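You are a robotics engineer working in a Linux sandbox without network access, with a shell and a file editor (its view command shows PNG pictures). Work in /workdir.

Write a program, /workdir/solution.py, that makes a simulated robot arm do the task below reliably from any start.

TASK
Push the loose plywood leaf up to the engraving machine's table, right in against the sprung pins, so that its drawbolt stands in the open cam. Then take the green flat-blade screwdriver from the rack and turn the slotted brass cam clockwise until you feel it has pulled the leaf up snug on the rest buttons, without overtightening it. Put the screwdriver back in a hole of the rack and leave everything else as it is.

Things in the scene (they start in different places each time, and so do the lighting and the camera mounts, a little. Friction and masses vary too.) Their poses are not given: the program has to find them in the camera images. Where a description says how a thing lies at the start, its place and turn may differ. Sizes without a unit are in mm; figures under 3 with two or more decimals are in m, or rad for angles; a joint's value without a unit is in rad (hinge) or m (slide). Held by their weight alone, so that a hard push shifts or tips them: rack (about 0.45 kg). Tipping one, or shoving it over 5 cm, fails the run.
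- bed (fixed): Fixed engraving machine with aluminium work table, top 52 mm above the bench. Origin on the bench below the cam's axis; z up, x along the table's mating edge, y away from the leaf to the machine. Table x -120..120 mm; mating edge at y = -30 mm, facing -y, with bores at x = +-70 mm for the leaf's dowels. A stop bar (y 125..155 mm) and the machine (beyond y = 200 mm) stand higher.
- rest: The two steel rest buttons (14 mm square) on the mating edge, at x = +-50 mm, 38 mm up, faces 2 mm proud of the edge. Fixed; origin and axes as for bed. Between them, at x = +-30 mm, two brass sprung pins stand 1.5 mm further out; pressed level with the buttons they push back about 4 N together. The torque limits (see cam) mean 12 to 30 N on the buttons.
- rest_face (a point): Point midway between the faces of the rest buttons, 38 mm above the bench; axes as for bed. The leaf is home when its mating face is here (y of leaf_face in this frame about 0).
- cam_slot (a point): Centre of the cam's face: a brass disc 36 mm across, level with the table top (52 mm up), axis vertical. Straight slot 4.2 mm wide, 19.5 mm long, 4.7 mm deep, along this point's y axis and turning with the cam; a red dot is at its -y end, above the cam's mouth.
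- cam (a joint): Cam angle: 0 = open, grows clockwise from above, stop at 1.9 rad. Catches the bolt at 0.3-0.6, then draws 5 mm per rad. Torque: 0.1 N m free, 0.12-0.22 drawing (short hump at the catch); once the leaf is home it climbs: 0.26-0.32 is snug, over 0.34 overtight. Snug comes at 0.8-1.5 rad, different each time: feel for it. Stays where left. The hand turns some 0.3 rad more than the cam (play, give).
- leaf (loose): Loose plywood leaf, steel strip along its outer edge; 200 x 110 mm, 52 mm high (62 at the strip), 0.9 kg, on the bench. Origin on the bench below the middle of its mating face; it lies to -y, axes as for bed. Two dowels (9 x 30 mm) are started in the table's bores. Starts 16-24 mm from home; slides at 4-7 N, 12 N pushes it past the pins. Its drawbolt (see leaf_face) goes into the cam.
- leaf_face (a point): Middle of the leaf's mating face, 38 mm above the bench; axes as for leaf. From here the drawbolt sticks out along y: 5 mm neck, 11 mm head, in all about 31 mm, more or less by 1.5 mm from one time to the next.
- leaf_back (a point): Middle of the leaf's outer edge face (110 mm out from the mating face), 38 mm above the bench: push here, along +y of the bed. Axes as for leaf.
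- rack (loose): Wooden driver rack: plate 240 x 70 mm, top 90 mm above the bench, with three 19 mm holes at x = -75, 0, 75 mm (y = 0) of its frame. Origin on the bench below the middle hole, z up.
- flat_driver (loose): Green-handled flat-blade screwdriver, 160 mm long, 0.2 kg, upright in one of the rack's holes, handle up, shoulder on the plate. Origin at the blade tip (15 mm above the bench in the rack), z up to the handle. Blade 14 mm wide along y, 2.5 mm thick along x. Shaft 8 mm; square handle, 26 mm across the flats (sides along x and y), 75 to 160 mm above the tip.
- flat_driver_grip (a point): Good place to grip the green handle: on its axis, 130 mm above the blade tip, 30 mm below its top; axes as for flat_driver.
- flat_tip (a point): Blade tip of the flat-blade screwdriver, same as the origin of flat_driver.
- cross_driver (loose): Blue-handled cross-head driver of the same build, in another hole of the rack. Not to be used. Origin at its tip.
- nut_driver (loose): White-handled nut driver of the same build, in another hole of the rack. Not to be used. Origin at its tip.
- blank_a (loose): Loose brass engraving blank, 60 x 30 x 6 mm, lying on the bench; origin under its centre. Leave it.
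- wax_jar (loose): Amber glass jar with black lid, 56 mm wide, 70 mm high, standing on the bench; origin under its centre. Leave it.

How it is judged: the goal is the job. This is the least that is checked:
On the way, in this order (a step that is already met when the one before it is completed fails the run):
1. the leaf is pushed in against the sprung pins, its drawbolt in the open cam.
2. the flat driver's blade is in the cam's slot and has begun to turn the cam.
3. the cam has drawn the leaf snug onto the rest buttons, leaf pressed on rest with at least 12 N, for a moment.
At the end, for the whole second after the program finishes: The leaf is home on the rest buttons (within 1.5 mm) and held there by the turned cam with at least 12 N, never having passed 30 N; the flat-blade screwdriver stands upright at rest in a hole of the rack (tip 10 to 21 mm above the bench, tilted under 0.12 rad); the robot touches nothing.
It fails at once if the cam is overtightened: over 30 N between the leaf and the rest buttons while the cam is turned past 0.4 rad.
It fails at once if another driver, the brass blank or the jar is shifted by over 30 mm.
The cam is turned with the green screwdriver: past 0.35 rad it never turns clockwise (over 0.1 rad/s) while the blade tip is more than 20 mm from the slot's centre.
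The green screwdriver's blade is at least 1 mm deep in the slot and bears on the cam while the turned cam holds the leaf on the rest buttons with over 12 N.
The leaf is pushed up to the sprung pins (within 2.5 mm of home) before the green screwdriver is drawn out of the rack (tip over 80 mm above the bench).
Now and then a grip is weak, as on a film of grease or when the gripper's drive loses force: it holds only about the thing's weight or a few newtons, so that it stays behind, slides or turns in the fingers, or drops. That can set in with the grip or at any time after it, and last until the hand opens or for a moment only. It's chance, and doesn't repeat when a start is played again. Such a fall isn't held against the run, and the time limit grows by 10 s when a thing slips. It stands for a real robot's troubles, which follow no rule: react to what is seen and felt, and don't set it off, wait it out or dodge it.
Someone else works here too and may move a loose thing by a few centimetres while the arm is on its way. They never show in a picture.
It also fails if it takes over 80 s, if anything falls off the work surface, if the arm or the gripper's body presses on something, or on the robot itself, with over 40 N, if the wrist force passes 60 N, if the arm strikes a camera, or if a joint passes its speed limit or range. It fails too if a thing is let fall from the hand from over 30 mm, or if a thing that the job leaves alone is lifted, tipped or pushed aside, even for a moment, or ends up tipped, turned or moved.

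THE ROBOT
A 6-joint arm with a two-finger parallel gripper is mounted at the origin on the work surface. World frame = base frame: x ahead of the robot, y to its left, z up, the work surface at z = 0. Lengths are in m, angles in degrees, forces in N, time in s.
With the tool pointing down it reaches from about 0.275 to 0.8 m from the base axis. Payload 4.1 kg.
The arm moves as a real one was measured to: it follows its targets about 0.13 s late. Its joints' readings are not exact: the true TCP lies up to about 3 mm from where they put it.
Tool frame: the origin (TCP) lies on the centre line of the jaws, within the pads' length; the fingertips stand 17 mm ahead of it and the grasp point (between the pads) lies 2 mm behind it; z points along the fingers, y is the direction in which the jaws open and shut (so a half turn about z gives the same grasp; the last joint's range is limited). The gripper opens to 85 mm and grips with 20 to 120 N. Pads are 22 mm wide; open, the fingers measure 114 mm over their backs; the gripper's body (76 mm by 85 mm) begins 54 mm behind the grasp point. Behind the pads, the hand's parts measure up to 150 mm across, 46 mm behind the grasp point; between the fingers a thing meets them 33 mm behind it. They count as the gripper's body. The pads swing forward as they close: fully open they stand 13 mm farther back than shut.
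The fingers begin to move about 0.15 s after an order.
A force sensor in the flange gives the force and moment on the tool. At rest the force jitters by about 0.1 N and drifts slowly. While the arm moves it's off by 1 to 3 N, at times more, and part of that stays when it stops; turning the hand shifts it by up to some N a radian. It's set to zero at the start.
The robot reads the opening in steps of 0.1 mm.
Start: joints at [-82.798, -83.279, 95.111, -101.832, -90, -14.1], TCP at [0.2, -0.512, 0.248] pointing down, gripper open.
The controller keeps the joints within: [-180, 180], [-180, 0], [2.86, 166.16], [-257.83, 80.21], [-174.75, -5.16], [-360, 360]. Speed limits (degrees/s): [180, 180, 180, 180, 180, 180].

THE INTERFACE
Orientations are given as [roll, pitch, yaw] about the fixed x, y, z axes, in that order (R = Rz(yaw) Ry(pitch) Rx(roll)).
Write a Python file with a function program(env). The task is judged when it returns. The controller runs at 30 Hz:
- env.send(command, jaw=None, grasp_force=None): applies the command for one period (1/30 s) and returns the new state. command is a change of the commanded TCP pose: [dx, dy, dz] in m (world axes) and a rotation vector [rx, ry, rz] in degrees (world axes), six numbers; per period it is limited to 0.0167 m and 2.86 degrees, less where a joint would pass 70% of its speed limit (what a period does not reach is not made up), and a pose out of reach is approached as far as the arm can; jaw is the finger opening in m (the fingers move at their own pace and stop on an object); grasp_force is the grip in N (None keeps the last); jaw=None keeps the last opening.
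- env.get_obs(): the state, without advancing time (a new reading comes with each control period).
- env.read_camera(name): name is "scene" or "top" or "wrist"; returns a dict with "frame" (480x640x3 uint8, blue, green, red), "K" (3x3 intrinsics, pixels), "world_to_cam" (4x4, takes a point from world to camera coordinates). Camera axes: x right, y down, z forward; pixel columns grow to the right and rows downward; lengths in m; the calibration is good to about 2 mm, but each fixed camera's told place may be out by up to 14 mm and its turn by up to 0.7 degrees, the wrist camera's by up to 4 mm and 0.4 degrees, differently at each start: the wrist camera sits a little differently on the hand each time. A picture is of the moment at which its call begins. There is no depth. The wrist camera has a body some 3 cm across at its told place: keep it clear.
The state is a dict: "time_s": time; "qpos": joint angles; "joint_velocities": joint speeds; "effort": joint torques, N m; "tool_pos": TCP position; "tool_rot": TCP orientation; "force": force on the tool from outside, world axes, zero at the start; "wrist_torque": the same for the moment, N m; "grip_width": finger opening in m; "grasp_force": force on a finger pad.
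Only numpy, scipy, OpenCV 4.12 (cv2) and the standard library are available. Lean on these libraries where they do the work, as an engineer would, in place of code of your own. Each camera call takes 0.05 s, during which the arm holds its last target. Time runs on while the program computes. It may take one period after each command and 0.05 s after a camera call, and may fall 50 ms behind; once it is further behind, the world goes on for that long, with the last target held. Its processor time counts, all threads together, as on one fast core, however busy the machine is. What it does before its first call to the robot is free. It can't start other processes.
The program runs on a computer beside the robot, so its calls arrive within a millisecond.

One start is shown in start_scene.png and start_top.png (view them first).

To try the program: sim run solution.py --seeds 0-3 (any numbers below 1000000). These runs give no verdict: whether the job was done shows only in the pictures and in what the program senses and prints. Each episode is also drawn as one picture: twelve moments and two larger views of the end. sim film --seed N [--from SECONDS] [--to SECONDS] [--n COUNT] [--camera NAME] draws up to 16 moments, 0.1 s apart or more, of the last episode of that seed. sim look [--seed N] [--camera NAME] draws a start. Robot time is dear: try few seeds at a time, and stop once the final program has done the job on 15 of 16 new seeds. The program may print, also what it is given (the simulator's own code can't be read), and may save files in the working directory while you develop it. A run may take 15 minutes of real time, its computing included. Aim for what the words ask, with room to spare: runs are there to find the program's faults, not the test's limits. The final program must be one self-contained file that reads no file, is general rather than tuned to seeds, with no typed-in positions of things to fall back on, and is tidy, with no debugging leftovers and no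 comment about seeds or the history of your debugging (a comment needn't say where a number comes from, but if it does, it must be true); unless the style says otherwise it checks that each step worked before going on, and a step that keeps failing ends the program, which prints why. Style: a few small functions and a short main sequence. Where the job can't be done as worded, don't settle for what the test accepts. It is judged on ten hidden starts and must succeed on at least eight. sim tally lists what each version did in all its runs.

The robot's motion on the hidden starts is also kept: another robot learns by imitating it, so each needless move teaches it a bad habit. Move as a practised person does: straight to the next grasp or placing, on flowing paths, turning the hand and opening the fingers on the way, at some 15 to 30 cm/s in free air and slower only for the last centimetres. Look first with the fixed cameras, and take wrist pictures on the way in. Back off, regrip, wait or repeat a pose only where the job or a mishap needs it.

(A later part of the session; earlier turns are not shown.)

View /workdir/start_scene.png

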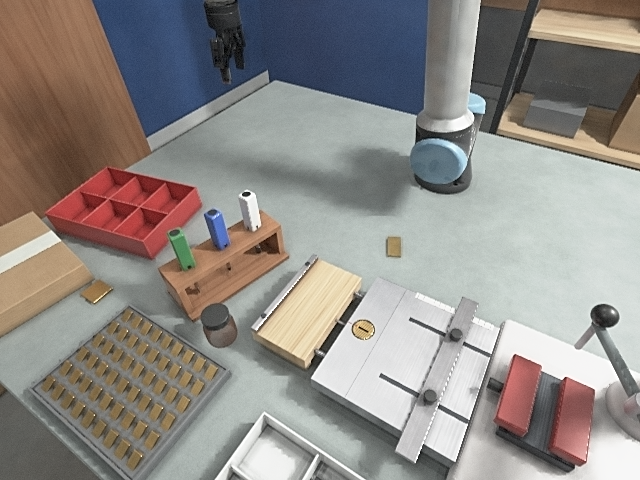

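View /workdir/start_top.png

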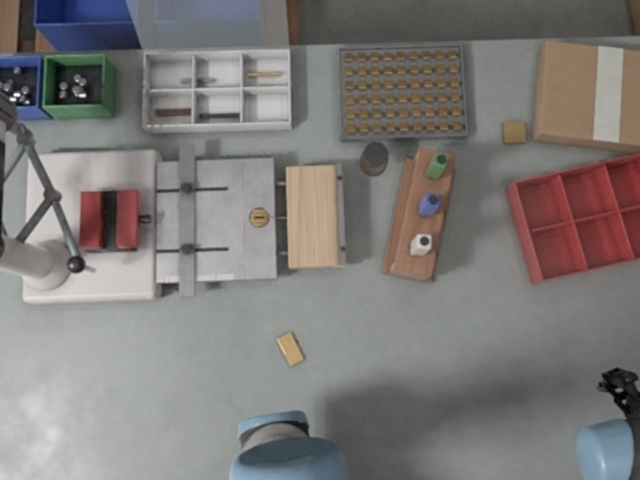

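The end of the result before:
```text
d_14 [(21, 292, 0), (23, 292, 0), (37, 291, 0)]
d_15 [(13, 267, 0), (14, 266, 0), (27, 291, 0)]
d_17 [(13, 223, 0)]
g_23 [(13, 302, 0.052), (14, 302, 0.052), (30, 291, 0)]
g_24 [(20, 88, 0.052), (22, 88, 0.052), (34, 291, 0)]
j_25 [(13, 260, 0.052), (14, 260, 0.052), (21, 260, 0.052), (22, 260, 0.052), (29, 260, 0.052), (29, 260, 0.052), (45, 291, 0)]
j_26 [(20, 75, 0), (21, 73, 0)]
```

```bash
cd /workdir && awk 'length>120' solution.py; wc -l solution.py; cat solution.py | head -480
```

```bash
cd /workdir && sed -n '481,1000p' solution.py
```

```text
941 solution.py
"""Push the leaf home, draw it snug with the flat screwdriver, and rack the driver again.

Units are m, s, N, N m and degrees. A hand pose is [x, y, z, yaw, pitch], pitch 0 pointing down.
"""
import itertools
from collections import namedtuple

import cv2
import numpy as np
from scipy.ndimage import map_coordinates
from scipy.optimize import least_squares
from scipy.spatial.transform import Rotation

cv2.setNumThreads(1)

DT = 1 / 30
SENSOR_TO_TCP, PAD_HALF = 0.245, 0.011
TABLE_Z, PLATE_Z, RACKED_TIP_Z = 0.052, 0.090, 0.015
SLOT_DEPTH, LEAF_DEPTH = 0.0047, 0.110
CAM_TO_HOME, DOT_TO_HOME = 0.032, 0.0185    # from the cam's axis and its red dot to the rest buttons
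HANDLE_WIDTH = 0.0257                       # as the gripper reads it
HOLD = 0.134                                # from the blade's tip up to the TCP
CARRY_TIP_Z, HOVER_Z, SEARCH_Z = 0.118, 0.225, 0.3
JAW_READY, GRIP = 0.055, 80
SNUG = 0.288                                # a little under mid-range, as the arm stops late
FREE_TORQUE = 0.111                         # as measured before the bolt is caught
LYING_GRIP_Z = 0.024
MAX_TURN, MAX_SLIDE = 120, 0.042
BLADE_MATCH = 0.84
BENCH_VIEW = (0.5, 0), 0.55, 0.002          # centre, half width and pixel size of the area searched

# HSV bounds
PLYWOOD = (11, 35, 60), (32, 255, 255)
BRASS = (11, 70, 40), (32, 255, 255)
OLIVE = (26, 65, 40), (45, 255, 150)
RACK_WOOD = (3, 50, 30), (22, 255, 255)

Blob = namedtuple("Blob", "centre length width yaw outline")


class Failure(Exception):
    """The job cannot go on."""


class Mishap(Exception):
    """A step with the driver went wrong; it may work after a fresh grip."""


# ---------------------------------------------------------------- geometry

def heading(yaw):
    return np.array([np.cos(np.radians(yaw)), np.sin(np.radians(yaw))])


def bearing(vector):
    return np.degrees(np.arctan2(vector[1], vector[0]))


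def nearest(angle, to, period):
    return to + (angle - to + period / 2) % period - period / 2


def attitude(yaw, pitch):
    return Rotation.from_euler("xyz", [180, pitch, yaw], degrees=True)


def box(half_x, half_y, low, high):
    return np.array(list(itertools.product((-half_x, half_x), (-half_y, half_y), (low, high))))


def project(matrix, points):
    rays = points @ matrix[:, :3].T + matrix[:, 3]
    return rays[..., :2] / rays[..., 2:]


def in_hand(points, slide, tilt):
    """Points of the driver in tool axes, once it has slid and tilted between the pads."""
    return Rotation.from_euler("y", 180 + tilt, degrees=True).apply(np.subtract(points, [0, 0, HOLD + slide]))


# ---------------------------------------------------------------- vision

class Shot:
    """A picture with its projections from world axes and from tool axes."""

    def __init__(self, picture, state, offset):
        tool = np.eye(4)
        tool[:3, :3] = Rotation.from_euler("xyz", state["tool_rot"], degrees=True).as_matrix()
        tool[:3, 3] = state["tool_pos"]
        view = picture["world_to_cam"][:3].copy()
        view[:, 3] += view[:, :3] @ tool[:3, :3] @ offset
        self.frame = picture["frame"]
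        self.focal = picture["K"][0, 0]
        self.world = picture["K"] @ view
        self.tool = self.world @ tool

    def plan(self, z, centre, half, step, matrix=None):
        """The plane at z, drawn to scale, and the map from its pixels to x, y."""
        grid = np.array([[step, 0, centre[0] - half], [0, step, centre[1] - half], [0, 0, z], [0, 0, 1]])
        size = round(2 * half / step)
        image = cv2.warpPerspective(self.frame, (self.world if matrix is None else matrix) @ grid, (size, size),
                                    flags=cv2.INTER_LINEAR | cv2.WARP_INVERSE_MAP)
        return image, grid[:2]


def colour(image, bounds):
    return cv2.inRange(cv2.cvtColor(image, cv2.COLOR_BGR2HSV), *bounds)


def plywood(image):
    """The lit top of the leaf, without the brownish shadow in front of it."""
    mask = colour(image, PLYWOOD)
    level = np.percentile(image[..., 2][mask > 0], 70) if mask.any() else 255
    return mask * (image[..., 2] > 0.68 * level)


def excess(image, channel):
    """How far one colour channel stands above both the others, as a share of its own level."""
    others = list(cv2.split(image))
    chosen = others.pop(channel)
    return cv2.subtract(chosen, cv2.max(*others)) / (chosen + np.float32(30))


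def green(image):
    """The green handle, also where its glossy side mirrors wood and looks olive."""
    return cv2.medianBlur(np.uint8(255) * (excess(image, 1) > 0.065) | colour(image, OLIVE), 3)


def shade(image):
    return cv2.GaussianBlur(np.log(cv2.cvtColor(image, cv2.COLOR_BGR2GRAY) + np.float32(15)), (0, 0), 0.9)


def morph(mask, operation, size):
    return cv2.morphologyEx(mask, operation, np.ones((size, size), np.uint8))


def contours(mask):
    return [c[:, 0] for c in cv2.findContours(mask, cv2.RETR_EXTERNAL, cv2.CHAIN_APPROX_NONE)[0] if len(c) > 20]


def blobs(mask, grid):
    step = grid[0, 0]
    for outline in contours(mask):
        centre, (a, b), yaw = cv2.minAreaRect(outline)
        yield Blob(grid @ [*centre, 1], max(a, b) * step, min(a, b) * step, yaw + 90 * (a < b),
                   outline * step + grid[:, 2])


def sample(image, grid, points):
    u, v = np.moveaxis((points - grid[:, 2]) / grid[0, 0], -1, 0)
    return map_coordinates(image, [v, u], order=1, mode="nearest")


def camera_offset(shot, opening):
    """The wrist camera's mounting error, from where it sees the tips of the open pads."""
    def outline(grow):
        inner = [(x, s * (opening / 2 - grow), 0.004) for s in (-1, 1) for x in np.linspace(-0.007, 0.006, 6)]
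        front = [(0.0095 + grow, s * (opening / 2 + y), 0.004) for s in (-1, 1) for y in np.linspace(0.001, 0.006, 6)]
        return inner + front

    image, points, best = shade(shot.frame), np.array([outline(-0.0005), outline(0.0005)]), np.zeros(3)
    for reach, count in ((0.006, 13), (0.001, 9)):
        shifts = best + np.array(list(itertools.product(np.linspace(-reach, reach, count), repeat=3)))
        pixels = project(shot.tool, points + shifts[:, None, None])
        seen = map_coordinates(image, [pixels[..., 1], pixels[..., 0]], order=1)
        best = shifts[np.sqrt(np.clip(seen[:, 1] - seen[:, 0], 0, None)).mean(1).argmax()]
    return best


def is_leaf(blob):
    return abs(blob.length - 0.203) < 0.016 and abs(blob.width - 0.1) < 0.016


def is_cam(blob):
    return 0.029 < blob.width and blob.length < 0.044


def spot_bed(shot):
    """Rough place of the cam and direction of the bed's y axis, from the top camera."""
    image, grid = shot.plan(TABLE_Z, *BENCH_VIEW)
    leaves, cams = blobs(morph(plywood(image), cv2.MORPH_OPEN, 3), grid), blobs(colour(image, PLYWOOD), grid)
    for leaf, cam in itertools.product(filter(is_leaf, leaves), filter(is_cam, cams)):
        if abs(np.linalg.norm(cam.centre - leaf.centre) - 0.09) < 0.03:
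            return cam.centre, nearest(leaf.yaw + 90, bearing(cam.centre - leaf.centre), 180)
    return None


def spot_handles(shot, z, channel):
    """Rough places of the green (1) or blue (0) things of a handle's size, from a fixed camera."""
    image, grid = shot.plan(z, *BENCH_VIEW)
    mask = morph(np.uint8(excess(image, channel) > 0.075), cv2.MORPH_CLOSE, 3)
    return [b.centre for b in blobs(mask, grid) if b.length < 0.12 and 0.015 < b.width < 0.06]


def spot_rack(shot):
    """Rough place of the green handle and direction across the rack, from the top camera."""
    for flat, cross in itertools.product(spot_handles(shot, 0.14, 1), spot_handles(shot, 0.14, 0)):
        on_wood = colour(shot.plan(0.14, flat, 0.04, 0.002)[0], RACK_WOOD).mean() > 60
        if on_wood and 0.05 < np.linalg.norm(cross - flat) < 0.18:
            return flat, bearing(cross - flat) + 90
    return None


def find_leaf(shot, face, yaw):
    """Middle of the leaf's mating face and the direction it faces."""
    image, grid = shot.plan(TABLE_Z, face - 0.05 * heading(yaw), 0.17, 0.001)
    for leaf in filter(is_leaf, blobs(morph(plywood(image), cv2.MORPH_OPEN, 7), grid)):
        if project(shot.world, np.insert(leaf.outline, 2, TABLE_Z, axis=1))[:, 1].min() > 3:
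            yaw = nearest(leaf.yaw + 90, yaw, 180)
            return leaf.centre + heading(yaw) * leaf.width / 2, yaw
    return None


def find_gap(shot, face, yaw):
    """How far the leaf's mating face is from home, measured from the red dot on the open cam."""
    image, grid = shot.plan(TABLE_Z, face, 0.045, 0.0004)
    _, redness, _, dot = cv2.minMaxLoc(cv2.GaussianBlur(cv2.subtract(image[..., 2], image[..., 1]), (0, 0), 4))
    dot = grid @ [*dot, 1]
    if redness < 38 or project(shot.world, np.r_[dot, TABLE_Z])[1] < 4:
        return None
    back = np.arange(0.012, 0.045, 0.0002)
    points = dot + np.linspace(-0.02, 0.02, 21)[:, None, None] * heading(yaw + 90) - back[:, None] * heading(yaw)
    wood = sample(image[..., 2] * (colour(image, PLYWOOD) > 0), grid, points).mean(0)
    return back[np.argmax(wood > 0.75 * wood.max())] - DOT_TO_HOME


def find_handle(shot, near, yaw):
    """Place and turn of the green handle standing in the rack, by fitting its rounded outline."""
    core, radius, normals = box(0.0083, 0.0083, 0.080, 0.155), 0.0047, heading(np.arange(0, 360, 6))

    def corners(pose):
        return Rotation.from_euler("z", pose[2], degrees=True).apply(core) + [*pose[:2], RACKED_TIP_Z]

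    def gaps(pose, reach):
        points = corners(pose)
        rounding = radius * shot.focal / (points @ shot.world[2, :3] + shot.world[2, 3])
        return (project(shot.world, points) @ normals + rounding[:, None]).max(0) - reach

    for outline in contours(green(shot.frame)):
        if cv2.contourArea(outline) < 600:
            continue
        pose = [*near, yaw]
        for loss in ("soft_l1", "cauchy"):
            fit = least_squares(gaps, pose, args=[(outline @ normals).max(0)], loss=loss,
                                x_scale=[0.01, 0.01, 5], max_nfev=25, ftol=1e-3)
            pose = fit.x
        if np.median(abs(fit.fun)) < 1.8 and np.linalg.norm(pose[:2] - near) < 0.1:
            return pose[:2], nearest(pose[2], yaw, 90)
    return None


def find_fallen(shot, near, cam):
    """A lying driver: its handle's shoulder, where its blade points, and the height of what it lies on."""
    for floor in (TABLE_Z, 0):
        image, grid = shot.plan(floor + 0.02, near, 0.3, 0.001)
        fitting = (b for b in blobs(green(image), grid) if 0.045 < b.length < 0.11 and 0.018 < b.width < 0.045)
        handle = next(fitting, None)
        if handle is not None and (floor == 0 or cam.on_table(handle.centre)):
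            break
    else:
        return None

    def greenness(yaw):
        """Least at the shoulder, which bears a black mark."""
        along = handle.centre + (handle.length / 2 - np.linspace(0.004, 0.014, 11))[:, None] * heading(yaw)
        points = along + np.linspace(-0.007, 0.007, 15)[:, None, None] * heading(yaw + 90)
        return np.percentile(sample(excess(image, 1), grid, points), 12)

    yaw = min((handle.yaw, handle.yaw + 180), key=greenness)
    return handle.centre + heading(yaw) * handle.length / 2, yaw, floor


def handle_rows(shot):
    """Picture rows of the held handle's lower end and of the front of its black cap."""
    low, cap = project(shot.tool, in_hand([[0, 0, 0.075], [0, 0, 0.16]], 0, 0))
    rows = np.arange(int(low[1]) - 70, int(cap[1]) + 45)
    columns = low[0] + (rows - low[1]) * (cap[0] - low[0]) / (cap[1] - low[1])
    band = excess(shot.frame[rows[:, None], columns.astype(int)[:, None] + np.arange(-20, 21)], 1)
    middle = np.minimum(band[:, 17:24].mean(1), 0.25)
    fall = np.correlate(middle, np.r_[np.full(6, 1 / 6), np.full(16, -1 / 16)])
    if fall.max() < 0.1:
        return None
    return np.array([rows[np.argmax((band > 0.065).sum(1) > 5)], rows[fall.argmax() + 6]], float)


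def find_slip(shot, rows, gripped_rows):
    """How far the driver has slid and tilted in the fingers since the picture taken at the grip."""
    def model(slip):
        return project(shot.tool, in_hand([[-0.0115, 0, 0.077], [-0.0095, 0, 0.16]], *slip))[:, 1]

    return least_squares(lambda slip: model(slip) - model((0, 0)) - (rows - gripped_rows), [0, 0], x_scale=[0.001, 1]).x


def find_blade(shot, tip, tilt):
    """Match the blade's outline against a plain background: score, tip in tool axes, blade's turn."""
    step = 0.0002
    image, grid = shot.plan(tip[2], tip[:2] - [0.004, 0], 0.02, step, shot.tool)
    steel = np.linalg.norm(image - np.median(image, axis=0), axis=2)
    steel = np.minimum(steel / (np.percentile(steel, 95) + 1), 1).astype(np.float32)
    to_plan = np.linalg.solve(shot.tool @ np.vstack([grid, [0, 0, tip[2]], [0, 0, 1]]), shot.tool)
    shaft = [[*(0.004 * heading(a)), z] for a in range(0, 360, 30) for z in (0.014, 0.075)]
    matches = []
    for turn, blade in ((0, box(0.007, 0.00125, 0, 0.014)), (90, box(0.00125, 0.007, 0, 0.014))):
        model = np.zeros(steel.shape, np.uint8)
        for part in (blade, shaft):
            corners = project(to_plan, tip + in_hand(part, -HOLD, tilt))
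            cv2.fillConvexPoly(model, cv2.convexHull((corners * 16).astype(np.int32)), 255, cv2.LINE_AA, 4)
        template = cv2.GaussianBlur(model.astype(np.float32), (0, 0), 3)[55:145, 70:170]
        _, score, _, (u, v) = cv2.minMaxLoc(cv2.matchTemplate(steel[35:165, 45:195], template, cv2.TM_CCOEFF_NORMED))
        matches.append((score, tip + [(u - 25) * step, (v - 20) * step, 0], turn))
    return max(matches, key=lambda match: match[0])


def cam_discs(shot, near, half, step):
    image, grid = shot.plan(TABLE_Z, near, half, step)
    return filter(is_cam, blobs(morph(colour(image, BRASS), cv2.MORPH_CLOSE, round(0.001 / step) * 2 + 1), grid))


def find_side_error(shot, centre, yaw):
    """How far across its slot the cam lies from where it is thought to be, seen with the blade over it."""
    for cam in cam_discs(shot, centre, 0.026, 0.0002):
        across = (cam.outline - centre) @ heading(yaw + 90)
        error = np.percentile(across, [3, 97]).mean()
        if abs(error) < 0.0015:
            return error
    return 0


def find_slot(shot, near):
    """Centre of the cam and direction of its slot."""
    for cam in cam_discs(shot, near, 0.06, 0.0004):
        face, fine = shot.plan(TABLE_Z, cam.centre, 0.015, 0.0002)
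        red, disc = face[..., 2], cv2.circle(np.zeros(face.shape[:2], np.uint8), (75, 75), 65, 1, -1)
        dark = disc * (red < np.percentile(red[disc > 0], [3, 55]).mean())
        for slot in blobs(morph(dark, cv2.MORPH_OPEN, 5), fine):
            if 0.012 < slot.length < 0.024 and slot.width < 0.006:
                line = cv2.fitLine(slot.outline.astype(np.float32), cv2.DIST_L2, 0, 0, 0).ravel()
                return cam.centre, bearing(line)
    return None


def find_hole(shot, near):
    """Centre of the rack's empty hole: the best ring of edges with wood all round it."""
    image, grid = shot.plan(PLATE_Z, near, 0.075, 0.0005)
    gx, gy = (cv2.Scharr(shade(image), -1, *axis, scale=1 / 32) for axis in ((1, 0), (0, 1)))
    strength = gx * gx + gy * gy + 0.012 ** 2
    v, u = np.mgrid[-30:31, -30:31]
    radius, angle = np.hypot(u, v), np.arctan2(v, u)
    ring = np.exp(-(radius - 19) ** 2 / 3)
    ring /= ring.sum()
    score = (cv2.filter2D((gx * gx - gy * gy) / strength, -1, ring * np.cos(2 * angle))
             + cv2.filter2D(2 * gx * gy / strength, -1, ring * np.sin(2 * angle)))
    score *= cv2.blur(colour(image, RACK_WOOD), (55, 55)) > 180
    _, best, _, at = cv2.minMaxLoc(score)
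    hole = grid @ [*at, 1]
    return hole if best > (0.38 if np.linalg.norm(hole - near) < 0.005 else 0.48) else None


# ---------------------------------------------------------------- the arm

class Arm:
    """Moves by overlapping smooth strokes, so that a path flows and can be corrected on the way."""

    def __init__(self, env):
        self.env = env
        self.state = env.get_obs()
        self.pose = np.r_[self.state["tool_pos"], self.state["tool_rot"][2], 0]
        self.start, self.goal = self.pose.copy(), self.pose.copy()
        self.strokes = []
        self.jaw = None
        self.holding = False
        self.faltered = False                   # the grip has sagged and come back since the last picture
        self.readings = []
        self.bias = np.zeros((3, 6))
        self.offset = np.zeros(3)
        self.offset = camera_offset(self.look(), self.state["grip_width"])

    def look(self, camera="wrist"):
        state, self.faltered = self.env.get_obs(), False
        return Shot(self.env.read_camera(camera), state, self.offset * (camera == "wrist"))

    def tick(self):
        """Follow the strokes for one control period."""
        self.strokes = [(way, time + DT, span) for way, time, span in self.strokes if time + DT < span]
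        to_go = sum(way * (1 + np.cos(np.pi * max(time, 0) / span)) / 2 for way, time, span in self.strokes)
        step = self.goal - to_go - self.pose
        step /= max(1, np.linalg.norm(step[:3]) / 0.0125, np.linalg.norm(step[3:]) / 2.8)
        turn = attitude(*(self.pose + step)[3:]) * attitude(*self.pose[3:]).inv()
        self.pose = self.pose + step
        squeeze = self.state["grasp_force"]
        self.state = self.env.send([*step[:3], *turn.as_rotvec(degrees=True)], self.jaw, GRIP)
        self.faltered |= self.holding and squeeze < GRIP / 2 < self.state["grasp_force"]
        self.readings.append([self.state["tool_rot"][2], *self.state["force"], *self.state["wrist_torque"]])
        if self.holding and self.state["grip_width"] < 0.02:
            self.holding = False
            raise Mishap("the driver fell out of the fingers")

    def move(self, xy=None, z=None, yaw=None, pitch=None, span=None, delay=0.0):
        """Add a stroke to those under way."""
        goal = self.goal.copy()
        for index, value in ((slice(2), xy), (2, z), (3, yaw), (4, pitch)):
            if value is not None:
                goal[index] = value
        way, self.goal = goal - self.goal, goal
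        length = np.linalg.norm(way[:3])
        span = span or max(0.25, length / 0.19, 2.4 * length ** 0.5, np.hypot(way[3] / 53, way[4] / 28))
        self.strokes.append((way, -delay, span))

    def left(self):
        return max((span - time for _, time, span in self.strokes), default=0)

    def run(self, left=0.0):
        """Go on until only that many seconds of the strokes remain."""
        while self.left() > left:
            self.tick()

    def wait(self, seconds):
        for _ in range(round(seconds / DT)):
            self.tick()

    def halt(self):
        """Stop where the hand is; a descent is cut short at once."""
        self.goal, self.strokes = self.pose.copy(), []
        self.goal[2] = max(self.goal[2], self.state["tool_pos"][2])

    def resync(self):
        """At rest, take the measured pose for the commanded one, in case the controller clipped a command."""
        self.wait(0.3)
        _, pitch, yaw = self.state["tool_rot"]
        self.pose = np.r_[self.state["tool_pos"], nearest(yaw, self.pose[3], 360), pitch]
        self.goal = self.pose.copy()

    def find(self, finder, *hints):
        """Try the wrist camera now, and twice more as the motion runs out."""
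        for pause in (0.15, 0.25, 0):
            found = finder(self.look(), *hints)
            if found is not None:
                return found
            self.wait(pause)
        return None

    def _readings(self, count):
        data = np.array(self.readings[-count:])
        return np.c_[np.ones(len(data)), heading(data[:, 0]).T], data[:, 1:]

    def learn_bias(self):
        """Fit how the force sensor's zero shifts as the hand turns, from the free motion so far."""
        self.bias = np.linalg.lstsq(*self._readings(len(self.readings)), rcond=None)[0]

    def load(self, count=1):
        """Force and moment from outside, averaged over the last readings."""
        terms, values = self._readings(count)
        return (values - terms @ self.bias).mean(0)

    def tare(self, count):
        """Take the present load as zero, except the turning torque, for which the fit is steadier."""
        self.bias[0, :5] += self.load(count)[:5]

    def side_force(self, below):
        """Level force on a point below the TCP; the moment gives it with far less noise."""
        moment = self.load()[3:]
        return np.array([-moment[1], moment[0]]) / (SENSOR_TO_TCP + below)


class Cam:
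    """What is known of the cam: its centre, the bed's and the slot's direction, and how far it has got."""

    def __init__(self, centre, bed_yaw):
        self.centre, self.bed_yaw, self.slot_yaw = centre, bed_yaw, bed_yaw
        self.begun = self.snug = False
        self.torque = 0.0

    def on_table(self, point):
        """Whether a point lies over the table or the leaf."""
        x, y = (point - self.centre) @ heading(self.bed_yaw - 90), (point - self.centre) @ heading(self.bed_yaw)
        return y > -CAM_TO_HOME - LEAF_DEPTH and abs(x) < (0.12 if y > -CAM_TO_HOME else 0.1)


class Driver:
    """What is known of the flat driver: its hole in the rack, and how it sits in the hand."""
```

```text

    def __init__(self, place, yaw):
        self.place, self.yaw, self.racked = place, yaw, True
        self.gripped(None)

    def gripped(self, rows, tilt=0):
        """Start afresh after a grip; rows are the handle's in the wrist picture, if it can be watched."""
        self.rows = self.last_rows = rows
        self.turn = 0                           # 90 if the blade is crosswise to the pads
        self.shift(0, tilt)

    def shift(self, slide, tilt):
        self.tip, self.tilt, self.score = in_hand([0, 0, 0], slide, tilt), tilt, BLADE_MATCH

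    def watch(self, shot):
        """Update the blade's place in the hand from a wrist picture. True if it has slipped."""
        if self.rows is None:
            return False
        rows = handle_rows(shot)
        slipped = rows is None or abs(rows[1] - self.last_rows[1]) > 4
        if slipped:
            slip = None if rows is None else find_slip(shot, rows, self.rows)
            if slip is None or abs(slip[0]) > MAX_SLIDE:
                raise Mishap("the handle is no longer between the pads")
            self.last_rows = rows
            self.shift(*slip)
        blade = find_blade(shot, self.tip, self.tilt)
        if blade[0] > self.score:
            self.score, self.tip, self.turn = blade
        return slipped


def need(found, what):
    if found is None:
        raise Failure(f"cannot see {what}")
    return found


# ---------------------------------------------------------------- the leaf

def press_leaf(arm, face, yaw, force, brisk):
    """Slide the leaf forward with the shut fingers until it pushes back. Returns where its face is."""
    ahead, reach = heading(yaw), LEAF_DEPTH + PAD_HALF
    while (push := -arm.side_force(0) @ ahead) < force:
        travel = (arm.goal[:2] - face) @ ahead + reach
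        if travel > 0.045:
            raise Failure("the leaf meets no stop")
        speed = 0.006 if push > 8 else np.interp(travel, [brisk, brisk + 0.006], [0.025, 0.009])
        arm.goal[:2] += ahead * speed * DT
        arm.tick()
    arm.wait(0.1)
    return arm.state["tool_pos"][:2] + ahead * reach


def push_leaf(arm, cam, yaw):
    """Push the leaf up to the pins and check the gap on the way up."""
    behind = LEAF_DEPTH + PAD_HALF + 0.008
    face = cam - heading(yaw) * (CAM_TO_HOME + 0.02)
    arm.jaw = 0.0
    arm.move(face - heading(yaw) * behind, yaw=yaw)
    arm.run(0.45)
    arm.move(z=HOVER_Z, span=0.7)
    arm.run(0.45)
    face, yaw = need(arm.find(find_leaf, face, yaw), "the leaf")
    for attempt, (force, brisk) in enumerate(((12, 0.008), (18, -0.012))):
        arm.move(face - heading(yaw) * behind, yaw=yaw, span=0.6)
        arm.move(z=0.05)
        arm.run()
        if attempt == 0:
            arm.learn_bias()
        face = press_leaf(arm, face, yaw, force, brisk)
        arm.move(arm.goal[:2] - heading(yaw) * 0.008)
        arm.move(z=HOVER_Z, delay=0.1)
        arm.run(0.25)
        gap = need(arm.find(find_gap, face, yaw), "the leaf against the table")
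        if gap < 0.0025:
            return Cam(face + heading(yaw) * CAM_TO_HOME, yaw)
    raise Failure(f"the leaf sticks {gap * 1000:.0f} mm from home")


# ---------------------------------------------------------------- holding the driver

def open_hand(arm, opening):
    arm.holding, arm.jaw = False, opening
    arm.wait(0.35)


def close_hand(arm):
    arm.jaw = 0.0
    for _ in range(45):
        width = arm.state["grip_width"]
        arm.tick()
        if arm.state["grasp_force"] > 1 and abs(width - arm.state["grip_width"]) < 0.0002:
            break
    arm.wait(0.1)
    if abs(arm.state["grip_width"] - HANDLE_WIDTH) > 0.0035:
        raise Mishap("the fingers did not close on the handle's flats")
    arm.holding = True


def grip_upright(arm, driver):
    """Close on the standing driver and note how it looks between the fingers."""
    driver.racked = False
    close_hand(arm)
    driver.gripped(handle_rows(arm.look()))
    if driver.rows is None:
        raise Mishap("the green handle is not between the fingers")


def regrip(arm, driver, tip_z):
    """Stand the driver on what is under it, open just enough to cage it, and grip it anew."""
    print("The grip is weak: taking a fresh one.")
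    arm.halt()
    arm.wait(0.2)
    driver.watch(arm.look())
    arm.move(z=min(arm.goal[2], arm.goal[2] + tip_z + 0.002 - tip_height(arm, driver)))
    arm.run()
    arm.move(z=tip_z + HOLD, span=0.3, delay=0.2)
    open_hand(arm, HANDLE_WIDTH + 0.01)
    arm.run(0.15)
    grip_upright(arm, driver)


def aim(arm, driver, xy=None, z=None, yaw=None, **timing):
    """Move the blade's tip, rather than the TCP, and keep the driver upright."""
    yaw = arm.goal[3] if yaw is None else yaw
    tip = attitude(yaw, driver.tilt).apply(driver.tip)
    arm.move(None if xy is None else xy - tip[:2], None if z is None else z - tip[2], yaw, driver.tilt, **timing)


def tip_height(arm, driver):
    return arm.state["tool_pos"][2] + attitude(*arm.pose[3:]).apply(driver.tip)[2]


def draw_out(arm, driver, tip_z):
    """Lift the driver from where it stands, checking early on that it comes along."""
    for _ in range(5):
        start = arm.pose[2]
        aim(arm, driver, z=CARRY_TIP_Z, span=0.85)
        while arm.state["tool_pos"][2] < start + 0.007:
            arm.tick()
        if not driver.watch(arm.look()) and arm.state["grasp_force"] > GRIP / 2:
            return
        regrip(arm, driver, tip_z)
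    raise Failure("the driver keeps slipping out of the fingers")


def look_on_way(arm, driver, distance, xy, z):
    """Take a picture that far from the goal, and aim the tip afresh if the driver has slipped."""
    while np.linalg.norm(arm.state["tool_pos"][:2] - arm.goal[:2]) > distance and arm.left() > 0:
        arm.tick()
    shot = arm.look()
    if driver.watch(shot):
        aim(arm, driver, xy, z)
    return shot


def descend(arm, driver, xy, z, **timing):
    """Bring the tip down over a place. If the driver may have slid lower, stop and look before going on."""
    for _ in range(2):
        aim(arm, driver, z=z, **timing)
        while arm.left() > 0 and not arm.faltered and arm.load()[2] < 9:
            arm.tick()
        if arm.left() == 0:
            return
        arm.halt()
        driver.watch(arm.look())
        aim(arm, driver, xy)
    arm.run()


def feel_down(arm, floor, speed):
    """Lower the TCP slowly, to the floor at most. True if something was met on the way."""
    arm.tare(4)
    while arm.load(2)[2] < 4:
        if arm.state["tool_pos"][2] < floor + 0.0005:
            return False
        arm.goal[2] = max(floor, arm.goal[2] - speed * DT)
        arm.tick()
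    arm.goal[2] = arm.state["tool_pos"][2]
    return True


def lower_tip(arm, driver, floor, speed):
    """Feel down with the driver, until its tip is at the floor at most."""
    return feel_down(arm, floor - attitude(*arm.pose[3:]).apply(driver.tip)[2], speed)


def take_driver(arm, driver):
    """Grip the green handle in the rack, following it if the rack is moved, and draw it out."""
    arm.jaw = JAW_READY
    arm.move(driver.place, HOVER_Z, driver.yaw, 0)
    for _ in range(4):
        arm.run(0.25)
        seen = arm.find(find_handle, driver.place, driver.yaw)
        if seen is None:
            driver.racked = False
            raise Mishap("the green handle is not where it stood")
        driver.place, driver.yaw = seen
        arm.move(driver.place, yaw=driver.yaw)
        arm.run(0.25)
        arm.move(z=RACKED_TIP_Z + HOLD, span=0.8)
        arm.run(0.55)
        seen = find_handle(arm.look(), driver.place, driver.yaw)
        if seen is not None and np.linalg.norm(seen[0] - driver.place) < 0.005:
            driver.place, driver.yaw = seen
            arm.move(driver.place, yaw=driver.yaw)
            arm.run(0.15)
            grip_upright(arm, driver)
            draw_out(arm, driver, RACKED_TIP_Z)
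            arm.run(0.22)
            return
        arm.halt()
        arm.move(z=HOVER_Z)
    raise Failure("the green handle does not keep its place")


# ---------------------------------------------------------------- the cam

def seat_blade(arm, driver, cam):
    """Carry the driver to the cam and set its blade on the bottom of the slot."""
    hover = TABLE_Z + 0.05
    aim(arm, driver, cam.centre, yaw=cam.slot_yaw)
    aim(arm, driver, z=hover, span=0.8, delay=arm.left() - 0.8)
    shot = look_on_way(arm, driver, 0.055, cam.centre, hover)
    for aside in (0, 0, 0.001, -0.001):
        if driver.turn:
            raise Mishap("the blade is crosswise in the hand")
        cam.centre, yaw = need(find_slot(shot, cam.centre) or arm.find(find_slot, cam.centre), "the cam's slot")
        cam.slot_yaw = nearest(yaw, cam.slot_yaw, 180)
        across = heading(cam.slot_yaw + 90)
        aim(arm, driver, cam.centre + aside * across, yaw=cam.slot_yaw)
        descend(arm, driver, cam.centre, TABLE_Z + 0.003, span=0.75, delay=max(0, arm.left() - 0.5))
        error = find_side_error(arm.look(), cam.centre, cam.slot_yaw)
        aim(arm, driver, cam.centre + (aside + error) * across, span=0.15)
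        lower_tip(arm, driver, TABLE_Z - SLOT_DEPTH - 0.002, 0.008)
        if (arm.faltered or tip_height(arm, driver) > TABLE_Z - SLOT_DEPTH / 2) and driver.watch(arm.look()):
            lower_tip(arm, driver, TABLE_Z - SLOT_DEPTH - 0.002, 0.008)
        if tip_height(arm, driver) < TABLE_Z - SLOT_DEPTH / 2:
            arm.goal[2] += 0.0005
            return
        print("The blade missed the slot: looking again.")
        aim(arm, driver, cam.centre - 0.02 * heading(arm.goal[3]), span=0.5, delay=0.15)
        aim(arm, driver, z=hover)
        arm.run()
        shot = arm.look()
        driver.watch(shot)
    raise Mishap("the blade does not enter the slot")


def turn_blade(arm, driver, rate):
    """One period of turning about the blade's axis, giving way to any side load on it."""
    before = attitude(*arm.goal[3:]).apply(driver.tip)
    arm.goal[3] += rate * DT
    arm.goal[:3] += before - attitude(*arm.goal[3:]).apply(driver.tip)
    arm.goal[:2] += np.clip(0.002 * arm.side_force(driver.tip[2]), -0.005, 0.005) * DT
    arm.tick()


def ease_off(arm, driver):
    """Turn back within the play until the blade no longer bears on the slot."""
    for _ in range(15):
        if arm.load(2)[5] < 0.07 and arm.state["grip_width"] < HANDLE_WIDTH + 0.0008:
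            break
        turn_blade(arm, driver, 25)


def turn_until_snug(arm, driver, cam):
    """Turn clockwise, slower as the torque climbs, until snug at rest. False if the handle turns in the fingers.

    The first stretch of the turn has a known torque, which shows up the error left in the sensor's zero.
    That error goes on growing as the hand turns on.
    """
    start, width = arm.state["tool_rot"][2], arm.state["grip_width"]
    fresh, cam.begun, free = not cam.begun, True, []
    while arm.state["grip_width"] < width + 0.001:
        turned = start - arm.state["tool_rot"][2]
        if turned > 28 and arm.load(10)[5] < 0.05:
            raise Mishap("the blade turns without the cam")
        if cam.bed_yaw - arm.goal[3] > MAX_TURN:
            raise Failure("the cam turns on without coming snug")
        if fresh and 14 < turned < 32:
            free.append(arm.load()[5])
        elif free:
            arm.bias[0, 5] += np.clip(1.3 * (np.mean(free) - FREE_TORQUE), -0.03, 0.03)
            free = []
        if arm.load(4)[5] > SNUG:
            arm.wait(0.25)
            cam.torque = arm.load(7)[5]
            if cam.torque > SNUG - 0.008:
                return True
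        rate = np.interp(arm.load(3)[5], [0.125, 0.19, 0.235, SNUG], [35, 14, 4.5, 2])
        turn_blade(arm, driver, -rate if fresh else -min(rate, 10))     # taken up again, it may be almost snug
    return False


def tighten(arm, driver, cam):
    """Draw the leaf snug, with a fresh grip if need be, and take the blade out of the slot."""
    for _ in range(3):
        cam.snug = turn_until_snug(arm, driver, cam)
        ease_off(arm, driver)
        cam.slot_yaw = arm.goal[3]
        if cam.snug:
            draw_out(arm, driver, TABLE_Z - SLOT_DEPTH)
            return
        regrip(arm, driver, TABLE_Z - SLOT_DEPTH)
    raise Mishap("the handle keeps turning in the fingers")


# ---------------------------------------------------------------- back to the rack

def enter_hole(arm, driver):
    """Carry the driver to the rack, following it if it is moved, and start the blade in the empty hole."""
    aim(arm, driver, z=CARRY_TIP_Z)
    while tip_height(arm, driver) < TABLE_Z + 0.008:
        arm.tick()
    way = driver.place - arm.goal[:2]
    in_view = nearest(bearing(way), arm.goal[3] - 90, 360) + 100        # or the handle would hide the hole
    aim(arm, driver, driver.place, yaw=min(arm.goal[3], in_view) if np.linalg.norm(way) > 0.12 else None)
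    hole = find_hole(look_on_way(arm, driver, 0.13, driver.place, CARRY_TIP_Z), driver.place)
    if hole is not None:
        driver.place = hole
        aim(arm, driver, hole, span=max(0.5, arm.left()))
    for aside in (0, 0, 0.003, -0.003):
        hole = find_hole(look_on_way(arm, driver, 0.03, driver.place, CARRY_TIP_Z), driver.place)
        if hole is None:
            hole = arm.find(find_hole, driver.place)
        if hole is not None:
            driver.place = hole
            aim(arm, driver, hole + aside * heading(arm.goal[3]))
            descend(arm, driver, hole, PLATE_Z + 0.004, span=0.5, delay=max(0, arm.left() - 0.3))
            if not lower_tip(arm, driver, PLATE_Z - 0.005, 0.015):
                return
        print("The blade has not found the hole: looking again from the side.")
        aim(arm, driver, z=CARRY_TIP_Z)
        aim(arm, driver, driver.place - 0.02 * heading(arm.goal[3]) + 0.02 * heading(arm.goal[3] + 90), delay=0.2)
        arm.run()
    raise Failure("the blade does not enter the rack's hole")


def rack_driver(arm, driver):
    """Stand the driver in the rack, let go, and check that it stands there."""
    enter_hole(arm, driver)
    descend(arm, driver, driver.place, RACKED_TIP_Z + 0.003)
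    lower_tip(arm, driver, RACKED_TIP_Z - 0.002, 0.012)
    open_hand(arm, JAW_READY)
    arm.move(z=HOVER_Z)
    if driver.tilt:
        arm.move(pitch=0, delay=0.4)
    arm.run(0.05)
    seen = arm.find(find_handle, driver.place, nearest(arm.goal[3] + driver.turn, driver.yaw, 180))
    if seen is None:
        raise Mishap("the driver does not stand in the rack")
    driver.racked, (driver.place, driver.yaw) = True, seen


# ---------------------------------------------------------------- after a fall

def search(arm, driver, cam):
    """Look for the driver that is not in the hand. Returns how it lies, or None if it stands in the rack."""
    open_hand(arm, JAW_READY)
    arm.move(z=SEARCH_Z)
    arm.move(pitch=0, delay=0.4)
    arm.run()
    arm.resync()
    for place in (None, *spot_handles(arm.look("scene"), 0.03, 1)[:1], driver.place):
        arm.move(place)
        arm.run()
        shot = arm.look()
        standing = find_handle(shot, driver.place, driver.yaw)
        if standing is not None:
            driver.racked, (driver.place, driver.yaw) = True, standing
            return None
        fallen = find_fallen(shot, arm.goal[:2], cam)
        if fallen is not None:
            return fallen
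    raise Failure("cannot find the driver")


def pick_fallen(arm, cam, shoulder, yaw, pitch, grip_at):
    """Grip the lying handle that far from its shoulder. Returns the blade's tip and where it points."""
    arm.jaw = HANDLE_WIDTH + 0.014
    arm.move(shoulder - 0.06 * heading(yaw), HOVER_Z, yaw)
    arm.run()
    shoulder, points, floor = need(arm.find(find_fallen, shoulder, cam), "the fallen driver")
    arm.move(shoulder - grip_at * heading(points), yaw=nearest(points, yaw, 180), pitch=pitch)
    arm.move(z=floor + LYING_GRIP_Z + (0.015 if pitch else 0.04), delay=max(0.3, arm.left() - 0.6))
    arm.run()
    feel_down(arm, floor + LYING_GRIP_Z, 0.013)
    if arm.state["tool_pos"][2] > floor + LYING_GRIP_Z + 0.014:
        raise Failure("the hand cannot reach the fallen driver")
    close_hand(arm)
    return np.r_[shoulder + 0.076 * heading(points), floor + 0.013], points


def retrieve(arm, driver, cam):
    """Pick up a fallen driver and bring it upright over its hole.

    Where it falls there is seldom room to tilt the hand, so it is first laid on the bare bench
    below the hand's start. There it is gripped at 45 degrees, and another 45 stand it up.
    """
    fallen = search(arm, driver, cam)
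    if fallen is None:
        return
    shoulder, points, _ = fallen
    yaw = nearest(nearest(points, bearing(shoulder - driver.place), 180), 45, 360)      # camera away from the rack
    _, points = pick_fallen(arm, cam, shoulder, yaw, 0, 0.025)
    spot, outward = arm.start[:2], arm.start[3]
    arm.move(z=HOVER_Z)
    arm.run(0.2)
    arm.move(spot, yaw=outward + round((yaw - points) / 180) % 2 * 180)
    arm.run(0.4)
    arm.move(z=LYING_GRIP_Z + 0.018)
    arm.run()
    feel_down(arm, LYING_GRIP_Z - 0.002, 0.015)
    open_hand(arm, JAW_READY)
    arm.move(z=HOVER_Z)
    arm.run(0.6)
    tip, _ = pick_fallen(arm, cam, spot + 0.025 * heading(outward), outward, -45, 0.052)
    driver.gripped(None, 45)
    driver.tip = attitude(*arm.pose[3:]).inv().apply(tip - arm.state["tool_pos"])
    arm.move(z=0.3)
    arm.run(0.6)
    aim(arm, driver, driver.place, 0.2, driver.yaw)
    arm.run(0.2)


# ---------------------------------------------------------------- the job

def do_job(arm):
    """After a mishap the driver is first returned to the rack, and the work is taken up from there."""
    top = arm.look("top")
    centre, yaw = need(spot_bed(top), "the leaf and the cam")
    handle, across = need(spot_rack(top), "the green handle in the rack")
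    cam = push_leaf(arm, centre, yaw)
    handle += cam.centre - centre               # the top camera errs alike at both
    driver = Driver(handle, nearest(across, cam.bed_yaw, 180))
    for _ in range(8):
        try:
            if driver.racked:
                take_driver(arm, driver)
                seat_blade(arm, driver, cam)
                tighten(arm, driver, cam)
            if not arm.holding:
                retrieve(arm, driver, cam)
            if arm.holding:
                rack_driver(arm, driver)
        except Mishap as mishap:
            print(f"Mishap: {mishap}.")
            arm.halt()
        if cam.snug and driver.racked:
            return cam.torque
    raise Failure("too many mishaps")


def program(env):
    try:
        torque = do_job(Arm(env))
        print(f"Done: the leaf is snug at {torque:.3f} N m and the driver is back in the rack.")
    except Failure as failure:
        print(f"Stopped: {failure}.")
```

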